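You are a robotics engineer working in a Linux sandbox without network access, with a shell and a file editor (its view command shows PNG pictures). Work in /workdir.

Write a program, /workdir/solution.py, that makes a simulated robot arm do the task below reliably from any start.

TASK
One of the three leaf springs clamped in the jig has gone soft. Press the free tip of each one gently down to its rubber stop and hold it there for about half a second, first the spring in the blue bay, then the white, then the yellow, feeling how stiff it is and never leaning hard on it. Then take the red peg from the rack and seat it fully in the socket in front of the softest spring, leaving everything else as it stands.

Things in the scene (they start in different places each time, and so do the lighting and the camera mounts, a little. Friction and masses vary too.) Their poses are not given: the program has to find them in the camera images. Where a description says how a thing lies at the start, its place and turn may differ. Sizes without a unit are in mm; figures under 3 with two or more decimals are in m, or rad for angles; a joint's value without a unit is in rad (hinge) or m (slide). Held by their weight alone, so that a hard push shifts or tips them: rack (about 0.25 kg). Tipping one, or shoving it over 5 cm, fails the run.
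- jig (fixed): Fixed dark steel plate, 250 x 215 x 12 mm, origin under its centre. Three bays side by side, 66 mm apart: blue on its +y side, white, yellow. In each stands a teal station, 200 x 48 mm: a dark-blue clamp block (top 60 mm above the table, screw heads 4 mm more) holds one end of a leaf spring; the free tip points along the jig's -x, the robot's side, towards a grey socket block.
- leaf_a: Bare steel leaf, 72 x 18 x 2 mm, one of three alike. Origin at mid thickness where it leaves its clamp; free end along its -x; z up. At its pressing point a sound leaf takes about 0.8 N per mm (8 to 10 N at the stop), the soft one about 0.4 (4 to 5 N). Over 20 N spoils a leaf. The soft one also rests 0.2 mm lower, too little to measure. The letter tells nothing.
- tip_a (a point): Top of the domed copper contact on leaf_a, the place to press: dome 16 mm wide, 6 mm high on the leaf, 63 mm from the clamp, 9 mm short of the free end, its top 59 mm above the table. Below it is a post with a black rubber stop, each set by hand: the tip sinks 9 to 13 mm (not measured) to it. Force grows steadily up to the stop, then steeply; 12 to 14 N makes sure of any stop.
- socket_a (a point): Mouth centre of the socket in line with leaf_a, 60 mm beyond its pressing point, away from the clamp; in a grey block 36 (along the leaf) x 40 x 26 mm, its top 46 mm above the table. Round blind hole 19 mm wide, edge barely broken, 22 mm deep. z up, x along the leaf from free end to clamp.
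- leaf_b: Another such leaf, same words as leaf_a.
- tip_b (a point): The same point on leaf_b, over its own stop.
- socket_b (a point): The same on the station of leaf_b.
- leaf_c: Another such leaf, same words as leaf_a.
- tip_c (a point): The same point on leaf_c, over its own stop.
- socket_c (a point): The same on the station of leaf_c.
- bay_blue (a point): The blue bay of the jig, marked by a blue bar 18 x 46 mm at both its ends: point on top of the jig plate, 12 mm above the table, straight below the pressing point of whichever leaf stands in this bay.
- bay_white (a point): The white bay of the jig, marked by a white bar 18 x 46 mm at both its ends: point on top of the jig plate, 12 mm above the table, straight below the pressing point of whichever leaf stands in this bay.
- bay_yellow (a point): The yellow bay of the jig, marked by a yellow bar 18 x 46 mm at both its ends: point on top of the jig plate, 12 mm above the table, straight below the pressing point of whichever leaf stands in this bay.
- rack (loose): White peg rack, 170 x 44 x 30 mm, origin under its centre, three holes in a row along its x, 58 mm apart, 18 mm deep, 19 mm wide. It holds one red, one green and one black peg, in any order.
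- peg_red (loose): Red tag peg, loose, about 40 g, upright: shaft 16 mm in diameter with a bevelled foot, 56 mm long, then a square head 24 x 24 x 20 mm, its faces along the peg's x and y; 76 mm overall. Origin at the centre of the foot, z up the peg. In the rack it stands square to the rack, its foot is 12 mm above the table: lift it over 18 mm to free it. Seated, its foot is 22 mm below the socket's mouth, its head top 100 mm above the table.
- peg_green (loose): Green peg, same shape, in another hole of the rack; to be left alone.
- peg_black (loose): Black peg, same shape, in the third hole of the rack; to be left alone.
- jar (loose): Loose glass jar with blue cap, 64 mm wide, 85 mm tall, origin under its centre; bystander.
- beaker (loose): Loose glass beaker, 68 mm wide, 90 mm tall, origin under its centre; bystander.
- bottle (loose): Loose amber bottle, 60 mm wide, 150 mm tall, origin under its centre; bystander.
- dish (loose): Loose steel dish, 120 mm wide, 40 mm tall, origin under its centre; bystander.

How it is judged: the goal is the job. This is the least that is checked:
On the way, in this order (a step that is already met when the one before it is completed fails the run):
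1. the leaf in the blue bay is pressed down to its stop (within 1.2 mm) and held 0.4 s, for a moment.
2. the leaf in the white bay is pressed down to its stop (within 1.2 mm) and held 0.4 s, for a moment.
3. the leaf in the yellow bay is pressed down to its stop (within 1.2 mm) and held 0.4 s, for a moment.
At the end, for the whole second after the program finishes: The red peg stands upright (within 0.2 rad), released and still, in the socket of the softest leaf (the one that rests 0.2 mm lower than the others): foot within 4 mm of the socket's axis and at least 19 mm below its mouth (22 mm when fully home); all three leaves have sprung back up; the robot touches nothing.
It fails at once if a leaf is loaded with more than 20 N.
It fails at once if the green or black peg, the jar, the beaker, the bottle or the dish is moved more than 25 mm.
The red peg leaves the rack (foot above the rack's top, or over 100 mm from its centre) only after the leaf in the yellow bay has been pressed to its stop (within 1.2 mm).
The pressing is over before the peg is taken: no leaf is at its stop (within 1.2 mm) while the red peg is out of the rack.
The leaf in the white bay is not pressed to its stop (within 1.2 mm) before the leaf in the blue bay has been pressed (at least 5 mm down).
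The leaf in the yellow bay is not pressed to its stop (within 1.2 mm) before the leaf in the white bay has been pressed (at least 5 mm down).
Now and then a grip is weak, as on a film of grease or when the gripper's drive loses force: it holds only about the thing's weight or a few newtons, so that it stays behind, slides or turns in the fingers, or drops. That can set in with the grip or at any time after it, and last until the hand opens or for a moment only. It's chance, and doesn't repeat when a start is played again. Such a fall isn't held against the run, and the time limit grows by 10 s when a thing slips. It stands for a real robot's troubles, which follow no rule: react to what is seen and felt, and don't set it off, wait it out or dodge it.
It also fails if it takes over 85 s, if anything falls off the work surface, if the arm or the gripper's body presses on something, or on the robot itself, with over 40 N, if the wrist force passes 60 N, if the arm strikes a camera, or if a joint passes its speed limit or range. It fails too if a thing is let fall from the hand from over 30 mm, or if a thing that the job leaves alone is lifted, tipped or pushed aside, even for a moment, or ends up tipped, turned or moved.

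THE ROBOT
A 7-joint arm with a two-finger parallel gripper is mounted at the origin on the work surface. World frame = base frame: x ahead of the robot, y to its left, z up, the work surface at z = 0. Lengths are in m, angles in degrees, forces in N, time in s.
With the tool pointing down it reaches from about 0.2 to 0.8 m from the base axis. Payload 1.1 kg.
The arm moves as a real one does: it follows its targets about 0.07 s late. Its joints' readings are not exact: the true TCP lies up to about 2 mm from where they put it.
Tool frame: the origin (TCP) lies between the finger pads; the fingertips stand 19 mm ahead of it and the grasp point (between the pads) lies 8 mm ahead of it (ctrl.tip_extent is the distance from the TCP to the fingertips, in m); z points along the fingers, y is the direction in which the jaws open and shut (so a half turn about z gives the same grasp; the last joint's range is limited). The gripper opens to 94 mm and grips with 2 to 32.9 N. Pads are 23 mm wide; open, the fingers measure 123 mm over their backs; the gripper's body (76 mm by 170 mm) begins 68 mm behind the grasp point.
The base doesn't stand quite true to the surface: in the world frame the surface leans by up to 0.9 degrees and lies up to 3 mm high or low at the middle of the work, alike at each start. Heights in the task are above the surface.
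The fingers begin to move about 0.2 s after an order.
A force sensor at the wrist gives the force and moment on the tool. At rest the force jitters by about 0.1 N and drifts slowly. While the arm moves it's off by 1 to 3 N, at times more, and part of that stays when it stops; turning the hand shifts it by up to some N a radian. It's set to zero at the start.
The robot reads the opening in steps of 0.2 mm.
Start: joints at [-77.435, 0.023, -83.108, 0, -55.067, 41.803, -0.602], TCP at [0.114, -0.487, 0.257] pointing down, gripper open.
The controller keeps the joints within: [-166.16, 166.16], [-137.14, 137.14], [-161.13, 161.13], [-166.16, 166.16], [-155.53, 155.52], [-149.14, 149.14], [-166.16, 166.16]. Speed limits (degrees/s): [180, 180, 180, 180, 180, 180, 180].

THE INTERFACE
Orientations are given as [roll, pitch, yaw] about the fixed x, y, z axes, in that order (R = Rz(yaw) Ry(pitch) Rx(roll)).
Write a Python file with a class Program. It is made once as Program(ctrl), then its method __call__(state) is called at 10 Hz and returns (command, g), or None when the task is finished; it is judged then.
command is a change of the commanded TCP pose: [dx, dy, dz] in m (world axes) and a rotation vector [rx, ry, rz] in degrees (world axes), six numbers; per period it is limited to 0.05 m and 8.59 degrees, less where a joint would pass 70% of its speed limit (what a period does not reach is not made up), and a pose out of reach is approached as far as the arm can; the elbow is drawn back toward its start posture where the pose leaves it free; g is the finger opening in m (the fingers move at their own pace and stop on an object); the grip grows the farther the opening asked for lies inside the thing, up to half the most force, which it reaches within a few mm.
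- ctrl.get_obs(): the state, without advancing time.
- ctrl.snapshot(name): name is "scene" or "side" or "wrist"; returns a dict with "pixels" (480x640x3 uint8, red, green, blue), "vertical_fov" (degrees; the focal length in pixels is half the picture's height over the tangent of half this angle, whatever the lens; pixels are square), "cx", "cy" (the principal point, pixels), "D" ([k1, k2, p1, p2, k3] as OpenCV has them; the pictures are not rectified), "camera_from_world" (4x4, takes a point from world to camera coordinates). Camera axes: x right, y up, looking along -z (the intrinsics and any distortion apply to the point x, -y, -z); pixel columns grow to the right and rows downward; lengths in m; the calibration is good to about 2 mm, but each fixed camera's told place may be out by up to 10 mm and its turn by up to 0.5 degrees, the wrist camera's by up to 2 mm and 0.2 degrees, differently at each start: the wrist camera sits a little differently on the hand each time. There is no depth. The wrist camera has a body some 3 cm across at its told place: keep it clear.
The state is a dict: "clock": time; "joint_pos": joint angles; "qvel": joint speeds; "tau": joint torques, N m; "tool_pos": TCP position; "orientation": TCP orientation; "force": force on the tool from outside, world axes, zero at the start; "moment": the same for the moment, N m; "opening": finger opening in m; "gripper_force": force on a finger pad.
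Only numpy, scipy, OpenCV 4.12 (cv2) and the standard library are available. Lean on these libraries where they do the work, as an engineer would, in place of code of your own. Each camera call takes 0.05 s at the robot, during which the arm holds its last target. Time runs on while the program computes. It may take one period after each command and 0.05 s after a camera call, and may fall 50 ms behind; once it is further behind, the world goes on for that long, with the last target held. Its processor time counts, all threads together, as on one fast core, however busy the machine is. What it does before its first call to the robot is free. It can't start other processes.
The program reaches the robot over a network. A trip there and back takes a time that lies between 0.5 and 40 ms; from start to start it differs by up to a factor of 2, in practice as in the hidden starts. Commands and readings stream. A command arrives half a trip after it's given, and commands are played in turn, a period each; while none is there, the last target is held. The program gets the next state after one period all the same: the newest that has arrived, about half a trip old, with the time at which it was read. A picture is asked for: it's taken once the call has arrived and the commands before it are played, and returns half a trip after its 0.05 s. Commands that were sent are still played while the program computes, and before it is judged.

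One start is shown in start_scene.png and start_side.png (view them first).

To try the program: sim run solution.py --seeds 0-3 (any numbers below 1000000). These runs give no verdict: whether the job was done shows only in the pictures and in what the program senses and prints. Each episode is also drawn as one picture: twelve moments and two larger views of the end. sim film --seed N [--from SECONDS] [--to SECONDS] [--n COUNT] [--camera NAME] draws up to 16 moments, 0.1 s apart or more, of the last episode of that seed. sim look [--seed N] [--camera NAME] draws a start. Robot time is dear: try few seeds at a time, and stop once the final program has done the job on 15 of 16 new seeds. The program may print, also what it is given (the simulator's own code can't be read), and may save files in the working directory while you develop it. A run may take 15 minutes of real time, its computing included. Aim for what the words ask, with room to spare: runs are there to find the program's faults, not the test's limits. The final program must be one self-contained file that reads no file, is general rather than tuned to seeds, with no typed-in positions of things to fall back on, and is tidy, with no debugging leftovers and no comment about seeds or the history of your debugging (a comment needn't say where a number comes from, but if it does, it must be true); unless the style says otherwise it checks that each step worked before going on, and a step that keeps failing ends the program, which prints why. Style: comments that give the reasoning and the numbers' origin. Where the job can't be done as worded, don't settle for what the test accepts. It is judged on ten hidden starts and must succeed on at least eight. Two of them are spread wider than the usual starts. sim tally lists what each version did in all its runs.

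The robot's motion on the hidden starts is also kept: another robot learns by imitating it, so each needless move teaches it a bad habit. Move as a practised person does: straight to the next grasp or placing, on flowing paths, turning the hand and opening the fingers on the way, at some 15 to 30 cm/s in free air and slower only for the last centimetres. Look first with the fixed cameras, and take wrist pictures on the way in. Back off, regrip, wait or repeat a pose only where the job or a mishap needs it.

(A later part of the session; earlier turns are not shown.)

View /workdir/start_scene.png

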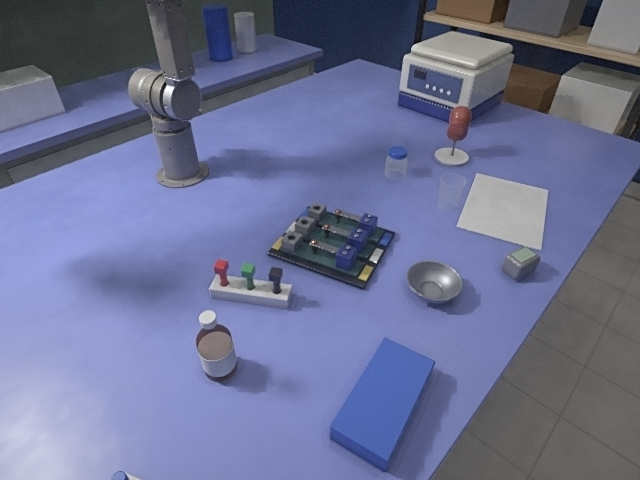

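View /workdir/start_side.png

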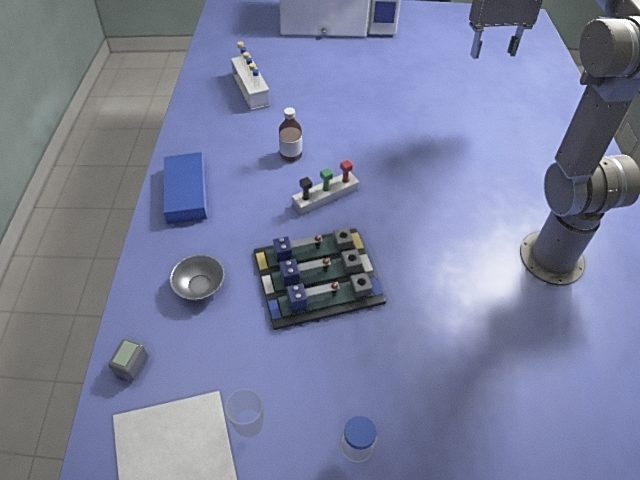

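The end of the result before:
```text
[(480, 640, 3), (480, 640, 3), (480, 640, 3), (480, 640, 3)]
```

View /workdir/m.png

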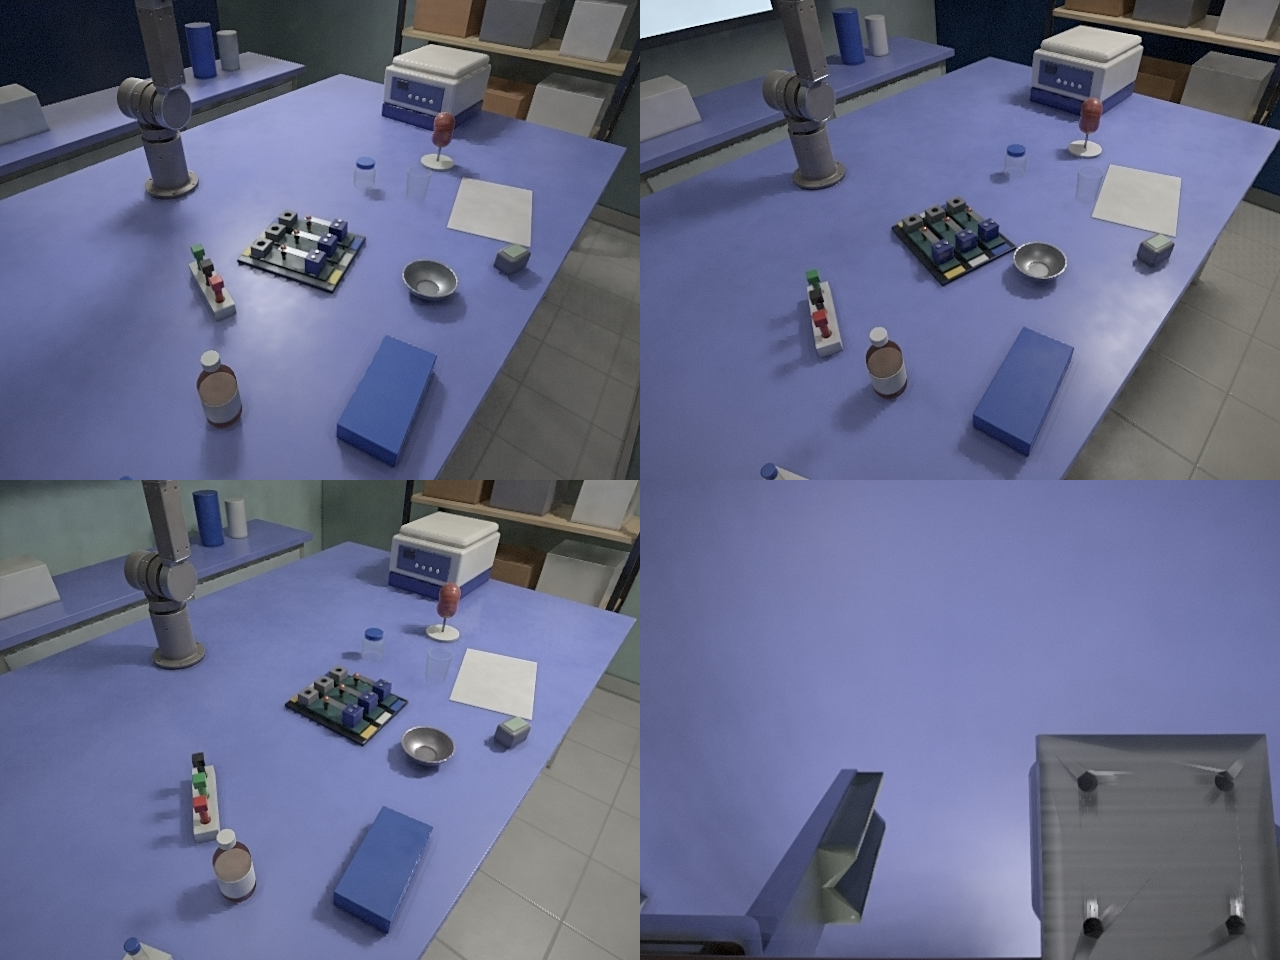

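```bash
cd /workdir; mkdir -p data; cat > probe0.py <<'E'
import pickle,os,numpy as np
class Program:
    def __init__(s,ctrl):
        s.c=ctrl
    def __call__(s,st):
        d={n:s.c.snapshot(n) for n in('scene','side','wrist')}
        d['st']=st
        tag='%08x'%(int(d['scene']['pixels'].astype(np.int64).sum()))
        pickle.dump(d,open(f'data/start_{tag}.pkl','wb'))
        np.set_printoptions(precision=4,suppress=True)
        print(tag,st,s.c.tip_extent,[a for a in dir(s.c) if a[0]!='_'])
        for n in('scene','side','wrist'):
            print(n,{k:v for k,v in d[n].items() if k not in('pixels','camera_from_world')});print(np.linalg.inv(d[n]['camera_from_world']))
        return None
E
time sim run probe0.py --seeds 0-1; ls data
```

```text
seed 0: ran (1.47 s)
  peaks (forces smoothed over 0.04 s; joint_speed as a share of its limit): {'wrist_N': 0.01, 'joint_speed': 0.0}
  printed:
    05b112c5 {'clock': 0.0, 'joint_pos': array([-77.4354,   0.0558, -83.1653,   0.0059, -55.0797,  41.8012,
            -0.6003]), 'qvel': array([-0.1219, -0.0515, -0.1109, -0.0055,  0.0422,  0.139 ,  0.0257]), 'tau': array([ -0.233 , -20.4315,  15.7976,  -0.4785,   1.3441,   0.0015,
             0.0081]), 'tool_pos': array([ 0.1138, -0.4865,  0.2567]), 'orientation': array([179.993 ,  -0.102 , 103.1657]), 'force': array([0., 0., 0.]), 'moment': array([-0.0025, -0.0016, -0.0038]), 'gripper_force': 0.0, 'opening': 0.09405} 0.019 ['PlanningError', 'get_obs', 'snapshot', 'tip_extent']
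    scene {'vertical_fov': 59.893649225913926, 'cx': 321.1782066965846, 'cy': 240.0528157469484, 'D': array([-0.0285,  0.    ,  0.    ,  0.    ,  0.    ])}
    [[ 0.7527 -0.4377  0.4917  1.0491]
     [ 0.6582  0.4851 -0.5757 -0.5366]
     [ 0.0134  0.757   0.6533  0.7033]
     [ 0.      0.      0.      1.    ]]
    side {'vertical_fov': 48.47265852287029, 'cx': 314.23880671088244, 'cy': 240.94173314703087, 'D': array([-0.1492,  0.    ,  0.    ,  0.    ,  0.    ])}
    [[-0.9974  0.0569 -0.0439  0.5318]
     [-0.0718 -0.7733  0.6299  0.7313]
     [ 0.0019  0.6314  0.7754  0.9468]
     [ 0.      0.      0.      1.    ]]
    wrist {'vertical_fov': 53.252994880040944, 'cx': 311.7924808546113, 'cy': 234.99779421982356, 'D': array([-0.0377,  0.    ,  0.    ,  0.    ,  0.    ])}
    [[-0.9737  0.2198  0.06    0.1541]
     [-0.2279 -0.9391 -0.2571 -0.5503]
     [-0.0002 -0.264   0.9645  0.3893]
     [ 0.      0.      0.      1.    ]]
seed 1: ran (1.47 s)
  peaks (forces smoothed over 0.04 s; joint_speed as a share of its limit): {'wrist_N': 0.01, 'joint_speed': 0.0}
  printed:
    05e67331 {'clock': 0.0, 'joint_pos': array([-77.4345,   0.0566, -83.1665,   0.0051, -55.0794,  41.8035,
            -0.602 ]), 'qvel': array([-0.1029, -0.0033,  0.1367,  0.1068,  0.0585,  0.0405,  0.0629]), 'tau': array([ -0.2318, -20.4228,  15.8018,  -0.4682,   1.3518,   0.0048,
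             0.0079]), 'tool_pos': array([ 0.1138, -0.4864,  0.2567]), 'orientation': array([179.9938,  -0.1059, 103.1681]), 'force': array([0., 0., 0.]), 'moment': array([ 0.0038, -0.0086,  0.0025]), 'gripper_force': 0.0, 'opening': 0.09405} 0.019 ['PlanningError', 'get_obs', 'snapshot', 'tip_extent']
    scene {'vertical_fov': 59.893649225913926, 'cx': 321.1782066965846, 'cy': 240.0528157469484, 'D': array([-0.0285,  0.    ,  0.    ,  0.    ,  0.    ])}
    [[ 0.7633 -0.4141  0.4959  1.0543]
     [ 0.6457  0.4643 -0.6062 -0.5568]
     [ 0.0208  0.7829  0.6218  0.6612]
     [ 0.      0.      0.      1.    ]]
    side {'vertical_fov': 48.47265852287029, 'cx': 314.23880671088244, 'cy': 240.94173314703087, 'D': array([-0.1492,  0.    ,  0.    ,  0.    ,  0.    ])}
    [[-0.9991  0.0084 -0.041   0.5312]
     [-0.0323 -0.7782  0.6272  0.7452]
     [-0.0266  0.628   0.7778  0.9617]
     [ 0.      0.      0.      1.    ]]
    wrist {'vertical_fov': 53.252994880040944, 'cx': 311.7924808546113, 'cy': 234.99779421982356, 'D': array([-0.0377,  0.    ,  0.    ,  0.    ,  0.    ])}
    [[-0.9737  0.2198  0.06    0.1541]
     [-0.2279 -0.9391 -0.2571 -0.5503]
     [-0.0002 -0.264   0.9645  0.3893]
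     [ 0.      0.      0.      1.    ]]
2 run
start_05b112c5.pkl
start_05e67331.pkl

real	0m2.291s
user	0m0.017s
sys	0m0.010s
```

```bash
cd /workdir; sim run probe0.py --seeds 2-11 | grep -E "^seed|clock" | cut -c1-20 | paste - - | awk '{gsub(":","",$2); print $2,$(NF-1)}' > map.txt; echo "0 05b112c5
1 05e67331" >> map.txt; while read s t; do mv data/start_$t.pkl data/s$s.pkl; done < map.txt; ls data; python3 -c "
import cv2,numpy as np,pickle
D=[pickle.load(open(f'data/s{i}.pkl','rb')) for i in range(12)]
for n in('scene','side'):
  a=[d[n]['pixels'][100:420,100:500,::-1] for d in D]
  cv2.imwrite(f'm_{n}.png',np.vstack([np.hstack(a[i:i+4]) for i in(0,4,8)]))
a=[d['wrist']['pixels'][240:,100:500,::-1] for d in D]
cv2.imwrite(f'm_w.png',np.vstack([np.hstack(a[i:i+4]) for i in(0,4,8)]))
"
```

View /workdir/m_scene.png

View /workdir/m_side.png

```text
s0.pkl
s1.pkl
s10.pkl
s11.pkl
s2.pkl
s3.pkl
s4.pkl
s5.pkl
s6.pkl
s7.pkl
s8.pkl
s9.pkl
```

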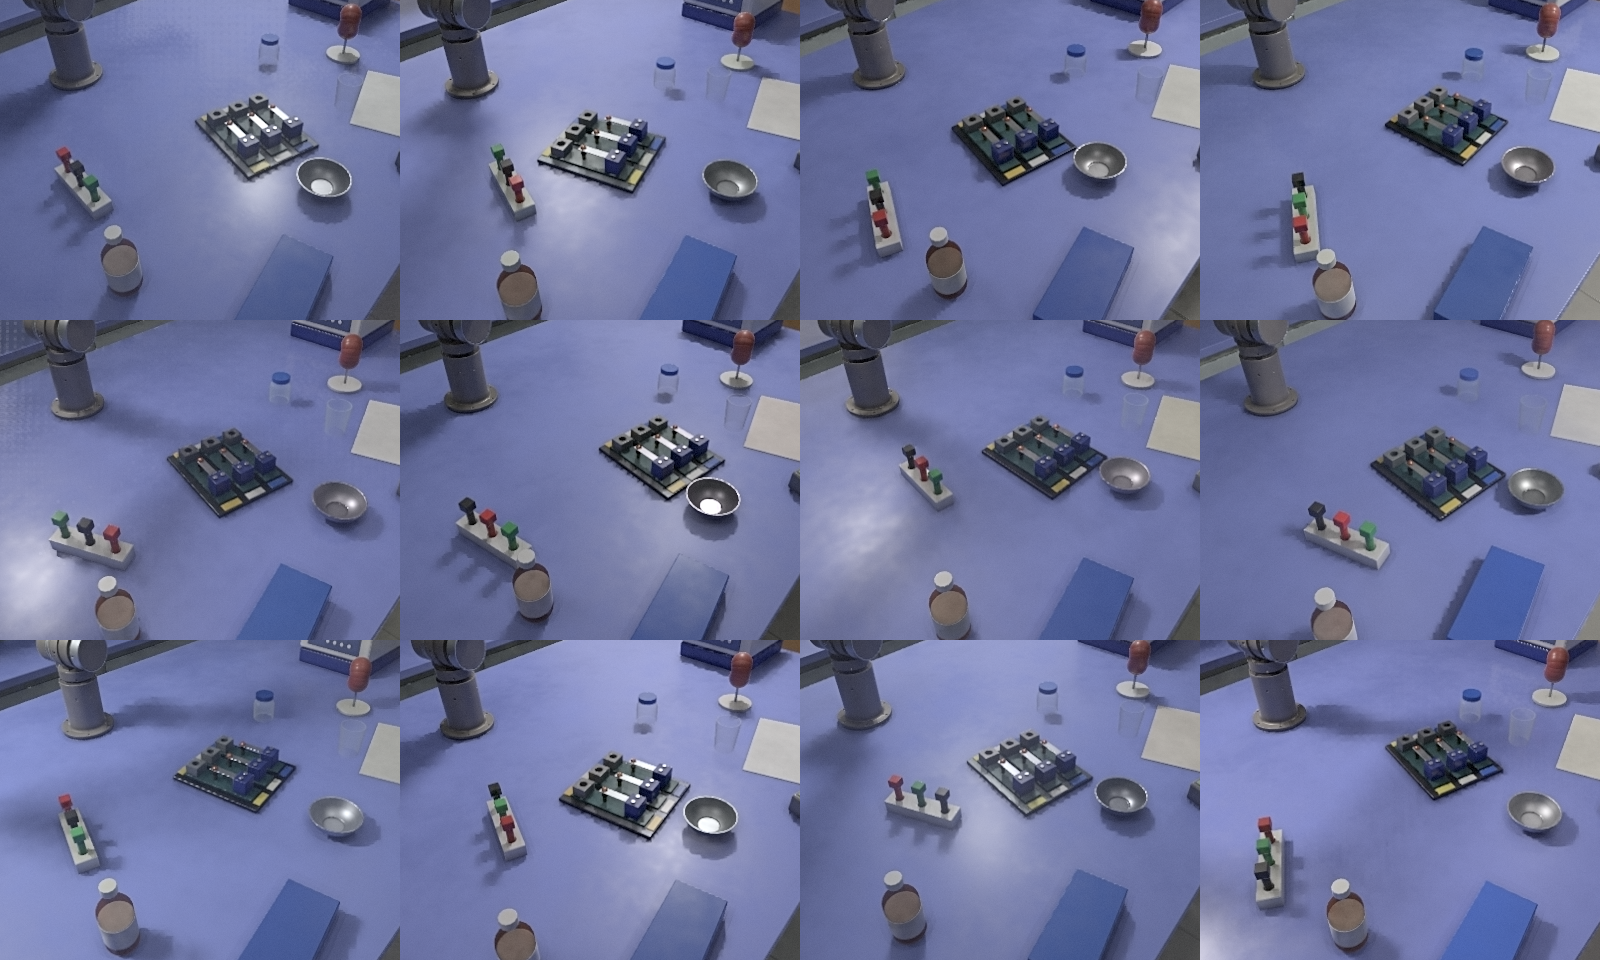

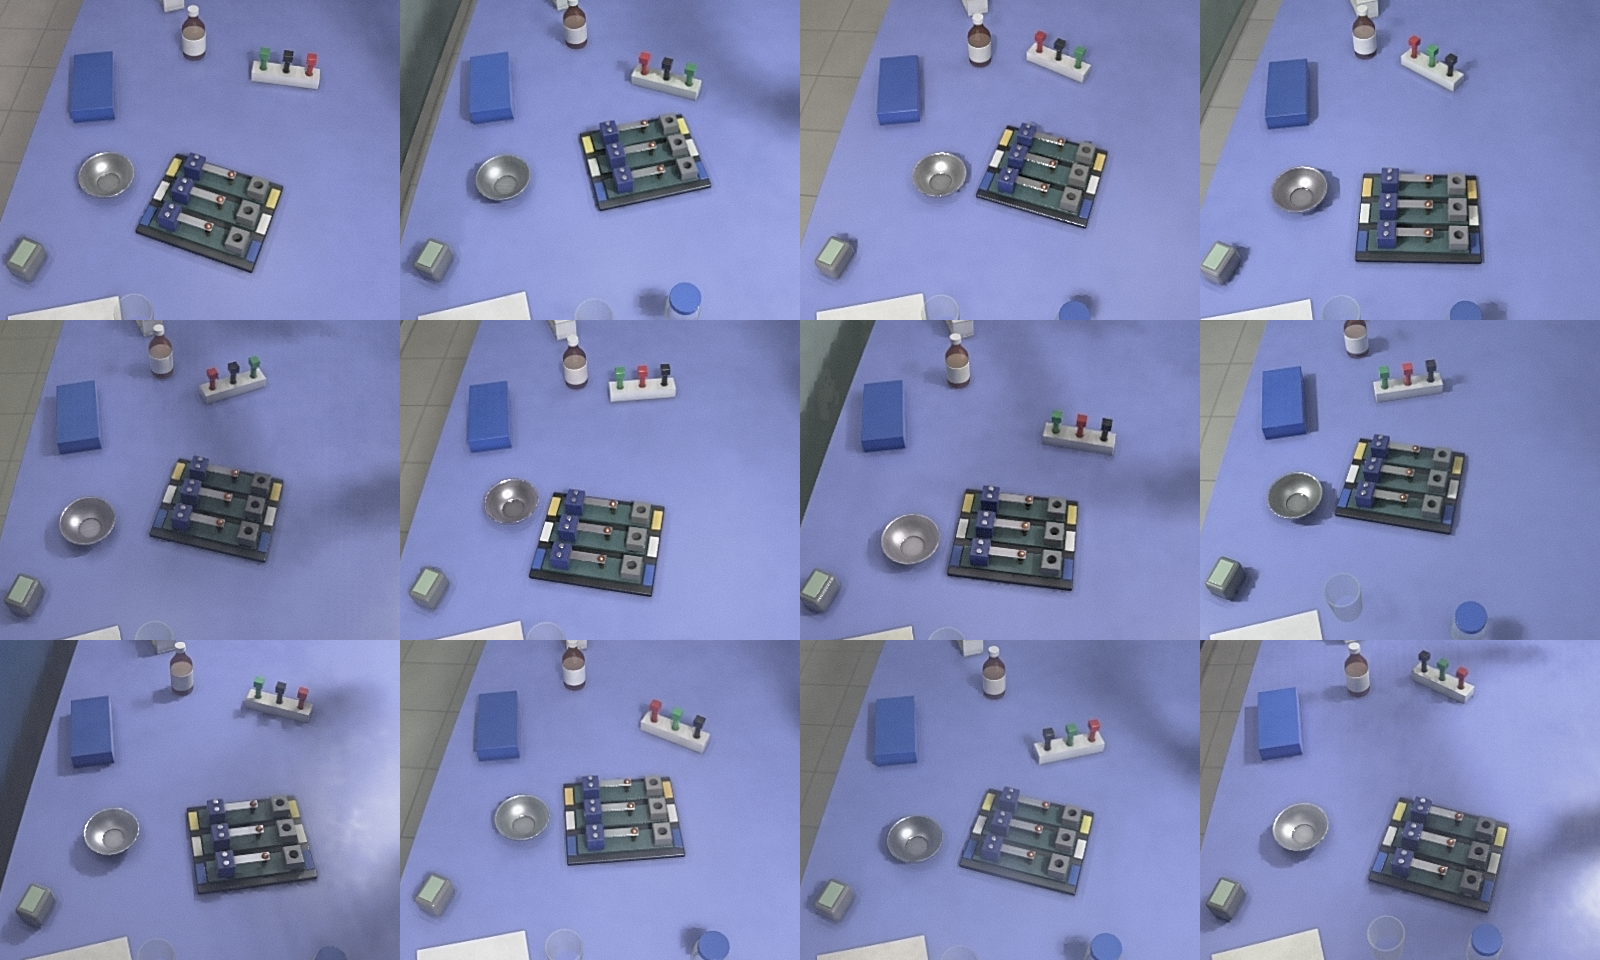

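```bash
cd /workdir; cat > cam.py <<'E'
import cv2,numpy as np,pickle
class View:
    def __init__(s,shot):
        s.rgb=shot['pixels']; f=240/np.tan(np.radians(shot['vertical_fov'])/2)
        s.K=np.array([[f,0,shot['cx']],[0,f,shot['cy']],[0,0,1]]); s.D=np.array(shot['D'],float)
        T=np.diag([1,-1,-1,1.])@shot['camera_from_world']; s.R=T[:3,:3]; s.t=T[:3,3]; s.eye=-s.R.T@s.t
    def project(s,P):
        P=np.asarray(P,float)
        return cv2.projectPoints(P.reshape(-1,3),cv2.Rodrigues(s.R)[0],s.t,s.K,s.D)[0].reshape(P.shape[:-1]+(2,))
    def ortho(s,x0,x1,y0,y1,z,st):
        X,Y=np.meshgrid(np.arange(x0,x1,st),np.arange(y1,y0,-st))
        uv=s.project(np.dstack([X,Y,X*0+z])).astype(np.float32)
        return cv2.remap(s.rgb,uv,None,cv2.INTER_CUBIC)
E
python3 -c "
from cam import *
d=pickle.load(open('data/s3.pkl','rb'))
cv2.imwrite('m.png',np.hstack([View(d[n]).ortho(.3,.7,-.1,.3,.012,.0005) for n in('side','scene')])[...,::-1])"
```

View /workdir/m.png

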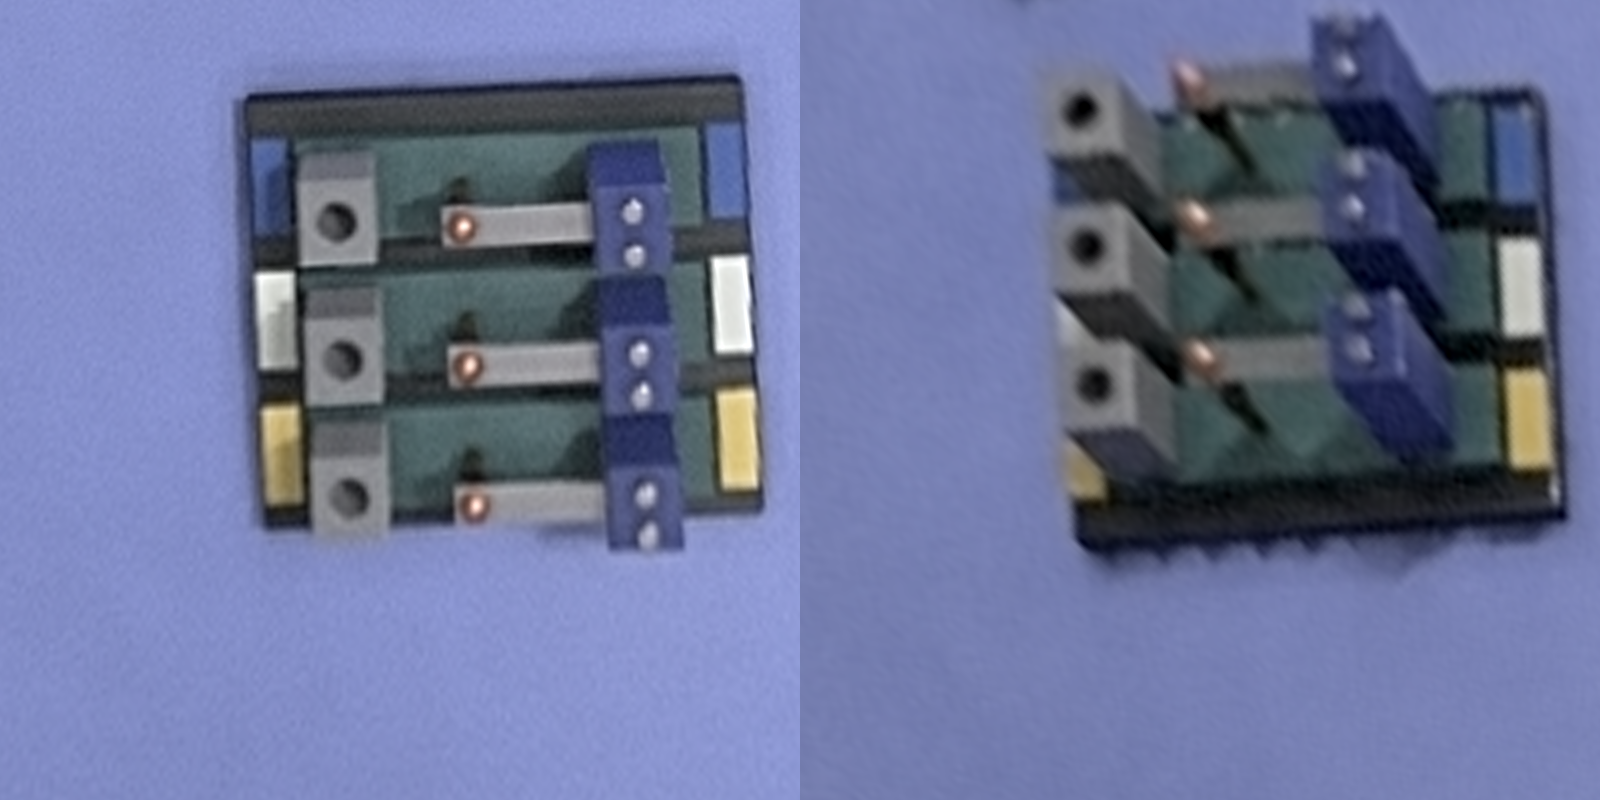

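```bash
cd /workdir; cat > coarse.py <<'E'
from cam import *
import time
def rz(a):
    c,s=np.cos(a),np.sin(a); return np.array([[c,-s,0],[s,c,0],[0,0,1.]])
def jig_boxes():
    B=[(0,0,250,215,0,12,(50,50,52))]
    for y,col in((66,(65,90,160)),(0,(205,205,205)),(-66,(195,175,85))):
        B+=[(x,y,18,46,12,13,col) for x in(-113,113)]+[(0,y,200,48,12,20,(55,82,82))]
    for y in(66,0,-66):
        B+=[(-80,y,36,40,20,46,(115,115,120)),(61,y,36,40,20,60,(55,60,115))]
    for y in(66,0,-66): B+=[(7,y,72,18,51,53,(145,145,150)),(-80,y,16,16,46,46,(40,40,40))]
    return B
def rack_boxes(order):
    B=[(0,0,170,44,0,30,(190,190,190))]
    return B
CUBE=np.array([[x,y,z] for x in(-.5,.5) for y in(-.5,.5) for z in(0,1)])
def sketch(boxes,at,yaw,eye,st,n,bg):
    im=np.full((n,n,3),bg,np.uint8)
    for x,y,w,h,z0,z1,col in boxes:
        P=(CUBE*[w,h,z1-z0]+[x,y,z0])/1000@rz(yaw).T+at
        G=eye+(P-eye)*(eye[2]/(eye[2]-P[:,2:]))
        uv=(G-at)[:,:2]/st*[1,-1]+n//2
        cv2.fillConvexPoly(im,cv2.convexHull(np.int32(uv*16)),col,cv2.LINE_AA,4)
    return im
def find(v):
    at=np.array([.5,0,0]);yaw=0
    for st,half,yaws in((.008,.55,np.arange(-90,91,10)),(.003,.21,np.arange(-8,9,1))):
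        o=v.ortho(at[0]-half,at[0]+half,at[1]-half,at[1]+half,0,st)
        bg=np.median(o[o.any(2)],0);n=int(.17/st)*2+1;best=(-1,)
        for a in yaw+np.radians(yaws):
            r=cv2.matchTemplate(o,sketch(jig_boxes(),at,a,v.eye,st,n,bg),cv2.TM_CCOEFF_NORMED)
            r*=cv2.erode(o.any(2).astype(np.uint8),np.ones((n//2,n//2)))[n//2:-(n//2),n//2:-(n//2)]
            _,m,_,l=cv2.minMaxLoc(r)
            if m>best[0]:best=(m,a,l)
        m,yaw,l=best
        at=at+[-half+(l[0]+n//2)*st,half-(l[1]+n//2)*st,0]
    return at,yaw,m
if __name__=='__main__':
  np.set_printoptions(precision=3,suppress=True)
  for i in range(12):
    d=pickle.load(open(f'data/s{i}.pkl','rb'));t=time.process_time()
    print(i,[(a[:2],round(np.degrees(y)),round(m,2)) for a,y,m in(find(View(d[n])) for n in('side','scene'))],time.process_time()-t)
    for n in('side','scene'):
        v=View(d[n]);h=cv2.cvtColor(v.rgb,cv2.COLOR_RGB2HSV)
        for nm,m in(('red',((h[...,0]<7)|(h[...,0]>168))&(h[...,1]>90)&(h[...,2]>60)),('green',(abs(h[...,0].astype(int)-68)<15)&(h[...,1]>70)&(h[...,2]>60))):
            k,l,s,c=cv2.connectedComponentsWithStats(m.astype(np.uint8))
            print('    ',n,nm,[(int(s[j,4]),c[j].round().tolist(),np.median(v.rgb[l==j],0).astype(int).tolist()) for j in range(1,k) if s[j,4]>30])
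E
python3 coarse.py
```

```text
0 [(array([0.579, 0.147]), -17, 0.87), (array([0.571, 0.157]), -17, 0.63)] 0.26497687600000003
     side red [(129, [411.0, 163.0], [146, 71, 82])]
     side green [(96, [364.0, 156.0], [80, 120, 98])]
     scene red [(152, [451.0, 116.0], [72, 44, 47]), (56, [163.0, 252.0], [128, 69, 81])]
     scene green [(65, [189.0, 280.0], [74, 112, 93])]
1 [(array([0.518, 0.025]), 15, 0.87), (array([0.591, 0.044]), 23, 0.25)] 0.21390085400000003
     side red [(125, [344.0, 162.0], [136, 74, 81])]
     side green [(102, [390.0, 171.0], [81, 117, 97])]
     scene red [(212, [444.0, 124.0], [83, 48, 51]), (36, [215.0, 284.0], [81, 37, 49]), (39, [219.0, 296.0], [70, 39, 41])]
     scene green []
2 [(array([0.501, 0.06 ]), -13, 0.52), (array([0.524, 0.088]), -18, 0.0)] 0.203142967
     side red [(109, [340.0, 140.0], [132, 69, 80])]
     side green [(80, [379.0, 153.0], [85, 129, 105])]
     scene red [(259, [451.0, 111.0], [84, 50, 52]), (154, [179.0, 316.0], [120, 56, 57]), (63, [185.0, 330.0], [74, 40, 45])]
     scene green [(80, [172.0, 275.0], [69, 108, 81])]
3 [(array([0.553, 0.144]), 2, 0.87), (array([0.508, 0.192]), -8, 0.0)] 0.20302579499999984
     side red [(108, [314.0, 145.0], [142, 76, 85])]
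     side green [(118, [331.0, 154.0], [95, 142, 113])]
     scene red [(221, [449.0, 115.0], [110, 67, 65]), (256, [201.0, 327.0], [111, 60, 64])]
     scene green [(191, [199.0, 301.0], [72, 111, 79])]
4 [(array([0.55 , 0.078]), -14, 0.82), (array([0.534, 0.086]), -14, 0.75)] 0.20376634699999996
     side red [(38, [312.0, 152.0], [131, 75, 88])]
     side green [(32, [354.0, 140.0], [92, 131, 112])]
     scene red [(273, [451.0, 128.0], [100, 61, 65]), (105, [211.0, 311.0], [139, 81, 89])]
     scene green []
5 [(array([0.603, 0.163]), -8, 0.88), (array([0.532, 0.16 ]), -88, 0.0)] 0.2016549649999999
     side red [(117, [342.0, 155.0], [149, 77, 88])]
     side green [(105, [319.0, 156.0], [90, 137, 110])]
     scene red [(228, [444.0, 123.0], [75, 45, 50]), (197, [188.0, 300.0], [87, 44, 50])]
     scene green [(133, [208.0, 309.0], [69, 114, 81])]
6 [(array([0.558, 0.142]), -5, 0.82), (array([0.553, 0.147]), -3, 0.75)] 0.20519542800000012
     side red [(108, [381.0, 204.0], [94, 50, 58])]
     side green [(78, [356.0, 198.0], [82, 120, 96])]
     scene red [(31, [445.0, 123.0], [95, 58, 61]), (39, [441.0, 129.0], [93, 59, 68]), (135, [222.0, 246.0], [82, 44, 51])]
     scene green [(59, [235.0, 254.0], [80, 115, 92])]
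7 [(array([0.598, 0.051]), -10, 0.83), (array([0.585, 0.062]), -10, 0.79)] 0.2039566370000001
     side red [(52, [307.0, 147.0], [163, 93, 105])]
     side green [(56, [283.0, 151.0], [100, 148, 121])]
     scene red [(228, [242.0, 303.0], [141, 70, 80])]
     scene green [(196, [268.0, 313.0], [83, 127, 103])]
8 [(array([0.502, 0.112]), 9, 0.81), (array([0.518, 0.117]), 11, 0.75)] 0.20962131100000025
     side red []
     side green []
     scene red [(80, [456.0, 138.0], [104, 66, 73]), (65, [165.0, 260.0], [140, 75, 88])]
     scene green [(92, [177.0, 292.0], [101, 157, 118])]
9 [(array([0.574, 0.086]), 10, 0.85), (array([0.516, 0.128]), 2, 0.0)] 0.20657328900000005
     side red [(54, [355.0, 165.0], [150, 87, 102])]
     side green [(87, [376.0, 175.0], [102, 144, 122])]
     scene red [(237, [442.0, 125.0], [84, 49, 55]), (108, [206.0, 281.0], [127, 65, 67]), (37, [210.0, 296.0], [69, 39, 43])]
     scene green [(113, [200.0, 265.0], [74, 112, 85])]
10 [(array([0.547, 0.123]), -12, 0.86), (array([0.55 , 0.122]), -11, 0.64)] 0.2066620389999998
     side red [(68, [394.0, 186.0], [147, 85, 101])]
     side green []
     scene red [(117, [440.0, 112.0], [77, 48, 53])]
     scene green []
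11 [(array([0.51 , 0.168]), -16, 0.81), (array([0.452, 0.216]), -28, 0.0)] 0.20357935700000018
     side red [(35, [362.0, 131.0], [149, 88, 102])]
     side green []
     scene red [(393, [457.0, 123.0], [107, 62, 65]), (122, [164.0, 284.0], [124, 70, 78])]
     scene green [(150, [164.0, 308.0], [52, 79, 62])]
```

```bash
cd /workdir; python3 -c "
from cam import *
d=pickle.load(open('data/s3.pkl','rb'))
for n,p in(('side',(314,142)),('side',(332,151)),('scene',(200,323)),('scene',(199,300))):
    v=View(d[n]);r=v.R.T@np.append(cv2.undistortPoints(np.float64([[p]]),v.K,v.D)[0,0],1);print(v.eye+r*(.092-v.eye[2])/r[2])
"
cat > probe1.py <<'E'
import pickle,numpy as np
from scipy.spatial.transform import Rotation as Ro
class Program:
    def __init__(s,ctrl):
        s.c=ctrl;s.gen=s.run();s.log=[];s.shots=[];s.g=0
    def __call__(s,st):
        s.st=st;r=next(s.gen,None);s.log.append((st,s.p.copy(),s.yaw))
        if r is None: pickle.dump((s.log,s.shots),open('data/p1.pkl','wb'))
        return r
    def snap(s):
        sh=s.c.snapshot('wrist');s.shots.append((sh,s.st,s.c.get_obs(),s.p.copy()))
    def go(s,p,yaw,T,snaps=()):
        p0,y0=s.p.copy(),s.yaw;n=int(T*10)
        for i in range(1,n+1):
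            u=i/n;u=u*u*(3-2*u);q=p0+(np.array(p)-p0)*u;y=y0+(yaw-y0)*u
            c=[*(q-s.p),0,0,y-s.yaw];s.p,s.yaw=q,y
            yield c,s.g
            if i in snaps:s.snap()
    def run(s):
        s.p=s.st['tool_pos'].copy();s.yaw=s.st['orientation'][2]
        yield from s.go([.53,.10,.16],182,2.8,(20,24))
        yield from s.go(s.p,182,.5,(5,))
        yield from s.go([.527,.21,.10],182,1,(5,10))
        yield from s.go(s.p,182,.5,(5,))
        s.g=.05
        yield from s.go([.53,-.1,.19],170,1.5)
        yield from s.go([.53,-.23,.17],145,1,(5,))
        yield from s.go(s.p,145,.4,(4,))
E
sim run probe1.py --seeds 3; python3 -c "
from cam import *
from scipy.spatial.transform import Rotation as Ro
np.set_printoptions(precision=2,suppress=True,linewidth=200)
L,S=pickle.load(open('data/p1.pkl','rb'))
for st,p,y in L: print('%.2f'%st['clock'],p*1e3,st['tool_pos']*1e3,st['orientation'],st['force'],round(st['opening']*1e3,1),round(st['gripper_force'],1))
for sh,a,b,p in S:
    v=View(sh);print(a['clock'],b['clock'],[Ro.from_euler('xyz',s['orientation'],degrees=True).inv().apply(v.eye-s['tool_pos'])*1e3 for s in(a,b)])
a=[s[0]['pixels'][...,::-1] for s in S];a.append(a[0]*0)
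cv2.imwrite('m.png',np.vstack([np.hstack(a[i:i+3]) for i in(0,3,6)]))"
```

View /workdir/m.png

```text
[ 0.59154837 -0.32385671  0.092     ]
[ 0.54392364 -0.29014394  0.092     ]
[ 0.60301017 -0.33709438  0.092     ]
[ 0.55727104 -0.30609235  0.092     ]
seed 3: ran (9.42 s)
  peaks (forces smoothed over 0.04 s; joint_speed as a share of its limit): {'wrist_N': 2.12, 'joint_speed': 0.33}
seed 3 drawn, picture: /workdir/pics/film_13_3.png
1 run
0.00 [ 115.41 -484.25  256.31] [ 113.86 -486.44  256.67] [179.99  -0.1  103.17] [0. 0. 0.] 94.0 0.0
0.10 [ 119.92 -477.89  255.26] [ 113.85 -486.42  256.74] [179.99  -0.1  103.17] [-0.08 -0.13 -0.51] 94.0 0.0
0.20 [ 127.16 -467.69  253.58] [ 115.37 -484.92  257.31] [180.     0.15 103.46] [-0.24 -0.83  1.31] 94.0 0.0
0.30 [ 136.91 -453.96  251.31] [ 120.87 -476.48  255.87] [180.     0.09 104.53] [-0.99  0.26 -1.53] 81.4 0.0
0.40 [ 148.93 -437.02  248.52] [ 129.61 -464.08  253.82] [180.     0.05 106.17] [-0.42 -0.   -0.59] 62.0 0.0
0.50 [ 162.99 -417.2   245.25] [ 140.66 -448.73  251.46] [180.     0.05 108.23] [-1.3 -2.2  0.4] 41.6 0.0
0.60 [ 178.88 -394.81  241.56] [ 153.47 -430.77  248.64] [180.     0.07 110.64] [-0.65  0.9   0.71] 21.2 0.0
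0.70 [ 196.36 -370.18  237.5 ] [ 168.14 -410.1   245.32] [180.     0.08 113.4 ] [ 0.36  0.6  -0.01] 4.0 0.0
0.80 [ 215.2  -343.62  233.13] [ 184.51 -386.99  241.58] [180.     0.09 116.58] [-0.64  0.62 -2.28] 0.4 0.0
0.90 [ 235.18 -315.47  228.48] [ 202.42 -361.78  237.46] [180.     0.1  120.02] [ 0.48  1.69 -1.56] 0.4 0.0
1.00 [ 256.07 -286.03  223.63] [ 221.61 -334.8   233.06] [180.     0.11 123.63] [-0.38  0.64 -1.  ] 0.4 0.0
1.10 [ 277.64 -255.63  218.62] [ 241.9  -306.37  228.4 ] [180.     0.13 127.45] [ 0.79  0.25 -1.56] 0.4 0.0
1.20 [ 299.67 -224.58  213.5 ] [ 263.04 -276.77  223.54] [179.99   0.14 131.43] [-0.5  -0.51 -1.21] 0.4 0.0
1.30 [ 321.93 -193.22  208.33] [ 284.83 -246.33  218.53] [179.99   0.15 135.54] [-0.16 -0.96 -0.49] 0.4 0.0
1.40 [ 344.18 -161.86  203.16] [ 306.54 -214.97  213.39] [179.99   0.08 139.74] [ 0.23 -1.08 -1.07] 0.4 0.0
1.50 [ 366.21 -130.82  198.05] [ 327.39 -182.88  210.06] [179.98   0.12 143.97] [-1.68  0.3  -2.17] 0.4 0.0
1.60 [ 387.78 -100.41  193.04] [ 348.92 -151.55  204.54] [179.97   0.15 148.2 ] [-0.97 -1.54  2.77] 0.4 0.0
1.70 [408.68 -70.97 188.18] [ 368.27 -120.09  196.44] [-179.96   -0.27  152.38] [0.6  0.15 1.62] 0.4 0.0
1.80 [428.66 -42.82 183.54] [389.46 -90.38 191.19] [-179.96   -0.29  156.45] [ 0.23 -1.14 -0.51] 0.4 0.0
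1.90 [447.5  -16.26 179.16] [410.69 -61.8  186.61] [-179.98   -0.16  160.38] [ 0.05 -1.41 -2.63] 0.4 0.0
2.00 [464.98   8.37 175.1 ] [430.62 -34.41 182.17] [-179.99   -0.1   164.12] [-0.87  0.58  0.85] 0.4 0.0
2.15 [480.86  30.76 171.41] [448.88  -7.44 177.53] [-179.95   -0.26  167.71] [-2.47 -0.95  0.65] 0.4 0.0
2.25 [494.93  50.58 168.15] [466.11  14.67 174.8 ] [-180.     -0.05  170.61] [0.84 0.13 0.57] 0.4 0.0
2.35 [506.95  67.51 165.35] [481.46  36.41 170.95] [-179.99   -0.1   173.55] [ 0.44  1.31 -0.49] 0.4 0.0
2.45 [516.69  81.25 163.09] [494.73  55.38 167.65] [-179.98   -0.14  176.11] [-0.96 -0.77  0.27] 0.4 0.0
2.61 [523.93  91.45 161.41] [506.54  71.92 165.13] [-179.97   -0.22  178.36] [-1.05 -0.67 -1.4 ] 0.4 0.0
2.71 [528.45  97.81 160.36] [517.24  83.81 164.19] [179.99   0.04 179.92] [ 0.22 -0.25 -1.13] 0.4 0.0
2.81 [530. 100. 160.] [524.54  93.34 162.07] [ 179.99    0.   -178.83] [ 0.03 -0.23 -0.58] 0.4 0.0
2.91 [530. 100. 160.] [528.36  98.57 160.69] [-180.     -0.05 -178.15] [-0.48 -0.08 -1.26] 0.4 0.0
3.01 [530. 100. 160.] [529.49  99.96 160.5 ] [-180.     -0.05 -177.97] [-0.28 -0.23 -0.73] 0.4 0.0
3.11 [530. 100. 160.] [529.55  99.99 160.62] [-180.     -0.05 -177.96] [-0.18 -0.14 -0.73] 0.4 0.0
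3.21 [530. 100. 160.] [529.55  99.97 160.61] [-180.     -0.05 -177.96] [-0.31 -0.28 -0.73] 0.4 0.0
3.31 [530. 100. 160.] [529.54  99.98 160.61] [-180.     -0.05 -177.96] [-0.26 -0.24 -0.5 ] 0.4 0.0
3.41 [529.92 103.08 158.32] [529.55  99.96 160.61] [-180.     -0.05 -177.96] [-0.22 -0.39 -0.59] 0.4 0.0
3.56 [529.69 111.44 153.76] [529.93 100.31 160.9 ] [ 180.      0.   -177.93] [-0.51 -0.21 -0.06] 0.4 0.0
3.66 [529.35 123.76 147.04] [530.16 104.61 158.98] [ 180.      0.   -178.08] [-0.42 -0.97 -0.19] 0.4 0.0
3.76 [528.94 138.72 138.88] [531.23 114.76 154.51] [ 179.96    0.19 -178.11] [-0.16 -0.07  0.02] 0.4 0.0
3.86 [528.5 155.  130. ] [531.79 128.83 147.92] [ 179.93    0.31 -178.07] [-0.73  0.55 -1.12] 0.4 0.0
3.96 [528.06 171.28 121.12] [531.68 145.01 139.59] [ 179.92    0.35 -178.02] [-0.14 -0.56  0.63] 0.4 0.0
4.12 [527.65 186.24 112.96] [528.95 161.78 128.1 ] [ 179.99    0.05 -178.  ] [ 0.31 -1.46  0.45] 0.4 0.0
4.22 [527.31 198.56 106.24] [528.1  176.4  119.04] [ 179.99    0.02 -178.03] [ 1.8  -0.21 -0.09] 0.4 0.0
4.32 [527.08 206.92 101.68] [525.56 190.26 108.85] [-179.92   -0.27 -177.96] [ 0.17 -0.19 -0.5 ] 0.4 0.0
4.42 [527. 210. 100.] [523.53 200.84 101.07] [-179.84   -0.49 -177.91] [-0.56  0.58 -0.63] 0.4 0.0
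4.52 [527. 210. 100.] [524.33 207.76  98.55] [-179.88   -0.36 -177.88] [-0.78  0.54 -0.79] 0.4 0.0
4.67 [527. 210. 100.] [525.95 210.12  99.56] [-179.96   -0.13 -177.92] [-0.4   0.18 -0.26] 0.4 0.0
4.77 [527. 210. 100.] [526.32 210.25  99.97] [-179.98   -0.08 -177.93] [-0.75  0.09 -0.51] 0.4 0.0
4.87 [527. 210. 100.] [526.49 210.33 100.17] [-179.98   -0.06 -177.92] [-0.71  0.37 -0.31] 0.4 0.0
4.97 [527. 210. 100.] [526.79 210.45 100.31] [ 180.     -0.01 -177.92] [-0.75  0.07 -0.45] 0.4 0.0
5.07 [527.04 206.05 101.15] [526.88 210.48 100.4 ] [ 179.99    0.   -177.92] [-0.44 -0.11 -0.41] 0.4 0.0
5.22 [527.15 194.94 104.37] [526.93 210.49 100.45] [ 179.99    0.01 -177.93] [-0.6   0.02 -0.51] 0.4 0.0
5.33 [527.31 177.76 109.36] [528.66 206.43 102.29] [ 179.94    0.16 -177.98] [ 0.25 -0.12 -0.5 ] 0.4 0.0
5.42 [527.53 155.62 115.79] [529.78 192.72 107.72] [ 179.91    0.26 -178.51] [-0.17  0.55  0.17] 13.1 0.0
5.53 [527.78 129.63 123.33] [529.37 172.21 113.51] [ 179.93    0.21 -179.34] [-0.73  0.44 -0.96] 32.5 0.0
5.62 [528.06 100.88 131.68] [530.07 148.36 120.64] [179.91   0.31 179.72] [-0.07  0.02  0.14] 47.3 0.0
5.72 [528.35  70.48 140.51] [531.17 121.43 128.71] [179.88   0.47 178.68] [-1.55  0.54  1.92] 49.7 0.0
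5.83 [528.65  39.52 149.49] [531.52  91.89 137.39] [179.9    0.48 177.54] [ 0.36 -0.3  -0.92] 49.9 0.0
5.92 [528.94   9.12 158.32] [531.66  61.05 146.02] [179.92   0.47 176.35] [-2.03  1.95 -0.46] 50.1 0.0
6.03 [529.22 -19.63 166.67] [529.65  29.93 152.3 ] [179.97   0.16 175.14] [-1.58 -0.59 -1.23] 50.1 0.0
6.12 [529.47 -45.62 174.21] [528.17  -0.05 158.88] [-179.99   -0.11  173.96] [-0.18 -2.13 -1.2 ] 50.1 0.0
6.22 [529.69 -67.76 180.64] [528.68 -27.97 166.96] [-180.     -0.08  172.86] [-1.97 -0.12 -1.01] 50.1 0.0
6.33 [529.85 -84.94 185.63] [529.14 -52.84 175.06] [180.     0.02 171.86] [-1.47 -0.01 -0.56] 50.1 0.0
6.42 [529.96 -96.05 188.85] [529.73 -73.59 183.21] [179.99   0.28 171.03] [ 0.37 -0.6  -1.24] 50.1 0.0
6.53 [ 530. -100.  190.] [530.11 -89.05 189.67] [180.     0.45 170.41] [-1.61 -0.41 -0.65] 50.1 0.0
6.62 [ 530.   -103.64  189.44] [530.24 -98.16 192.04] [-180.      0.37  170.02] [0.11 0.48 0.42] 50.1 0.0
6.72 [ 530.   -113.52  187.92] [ 530.04 -101.9   191.64] [180.     0.2  169.73] [ 0.09  0.4  -0.39] 50.1 0.0
6.83 [ 530.   -128.08  185.68] [ 529.48 -106.91  190.02] [179.99   0.   168.72] [-0.65  0.21 -0.98] 50.1 0.0
6.92 [ 530.   -145.76  182.96] [ 528.38 -117.88  187.72] [179.99  -0.24 166.49] [-0.26  0.42 -0.28] 50.1 0.0
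7.03 [ 530. -165.  180.] [ 528.93 -134.03  185.19] [180.    -0.19 163.4 ] [ 1.37 -1.26 -0.77] 50.1 0.0
7.12 [ 530.   -184.24  177.04] [ 529.12 -152.69  182.32] [-179.99   -0.17  159.86] [ 1.14  0.15 -2.21] 50.1 0.0
7.28 [ 530.   -201.92  174.32] [ 528.94 -172.89  179.04] [-179.99   -0.19  155.96] [-0.5   0.8  -0.95] 50.1 0.0
7.38 [ 530.   -216.48  172.08] [ 529.84 -190.71  176.97] [-180.     -0.04  152.56] [-0.34 -0.12 -0.09] 50.1 0.0
7.47 [ 530.   -226.36  170.56] [ 529.78 -207.92  174.11] [-180.     -0.05  149.32] [0.92 0.42 0.06] 50.1 0.0
7.58 [ 530. -230.  170.] [ 529.65 -221.27  171.82] [-179.99   -0.06  146.81] [ 0.07 -0.51 -0.84] 50.1 0.0
7.67 [ 530. -230.  170.] [ 529.63 -229.14  170.62] [-179.99   -0.05  145.35] [-0.33 -0.92 -0.08] 50.1 0.0
7.78 [ 530. -230.  170.] [ 529.66 -231.22  170.47] [-180.     -0.04  144.92] [-0.37 -0.56 -0.66] 50.1 0.0
7.88 [ 530. -230.  170.] [ 529.66 -231.22  170.51] [-180.     -0.04  144.9 ] [-0.25 -0.17 -0.26] 50.1 0.0
7.97 [ 530. -230.  170.] [ 529.66 -231.22  170.5 ] [-180.     -0.04  144.9 ] [-0.27  0.12 -0.67] 50.1 0.0
8.07 [ 530. -230.  170.] [ 529.67 -231.22  170.5 ] [-180.     -0.04  144.9 ] [-0.2  -0.04 -0.4 ] 50.1 0.0
2.0 2.05 [array([ -71.12,   24.65, -132.8 ]), array([ -66.28,    8.4 , -134.93])]
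2.45 2.5083 [array([ -71.96,   26.41, -132.57]), array([ -66.5 ,   15.66, -134.1 ])]
3.4083 3.4583 [array([ -71.12,   24.66, -132.8 ]), array([ -71.12,   24.65, -132.79])]
3.9583 4.0167 [array([ -71.09,   26.04, -131.95]), array([ -71.7 ,   17.11, -137.82])]
4.5167 4.5667 [array([ -71.12,   24.64, -132.81]), array([ -70.62,   23.11, -132.56])]
5.0667 5.125 [array([ -71.12,   24.64, -132.79]), array([ -71.1 ,   24.63, -132.76])]
7.125 7.175 [array([ -71.12,   24.65, -132.79]), array([ -67.03,   35.17, -134.32])]
8.075 8.125 [array([ -71.12,   24.65, -132.8 ]), array([ -71.12,   24.65, -132.81])]
```

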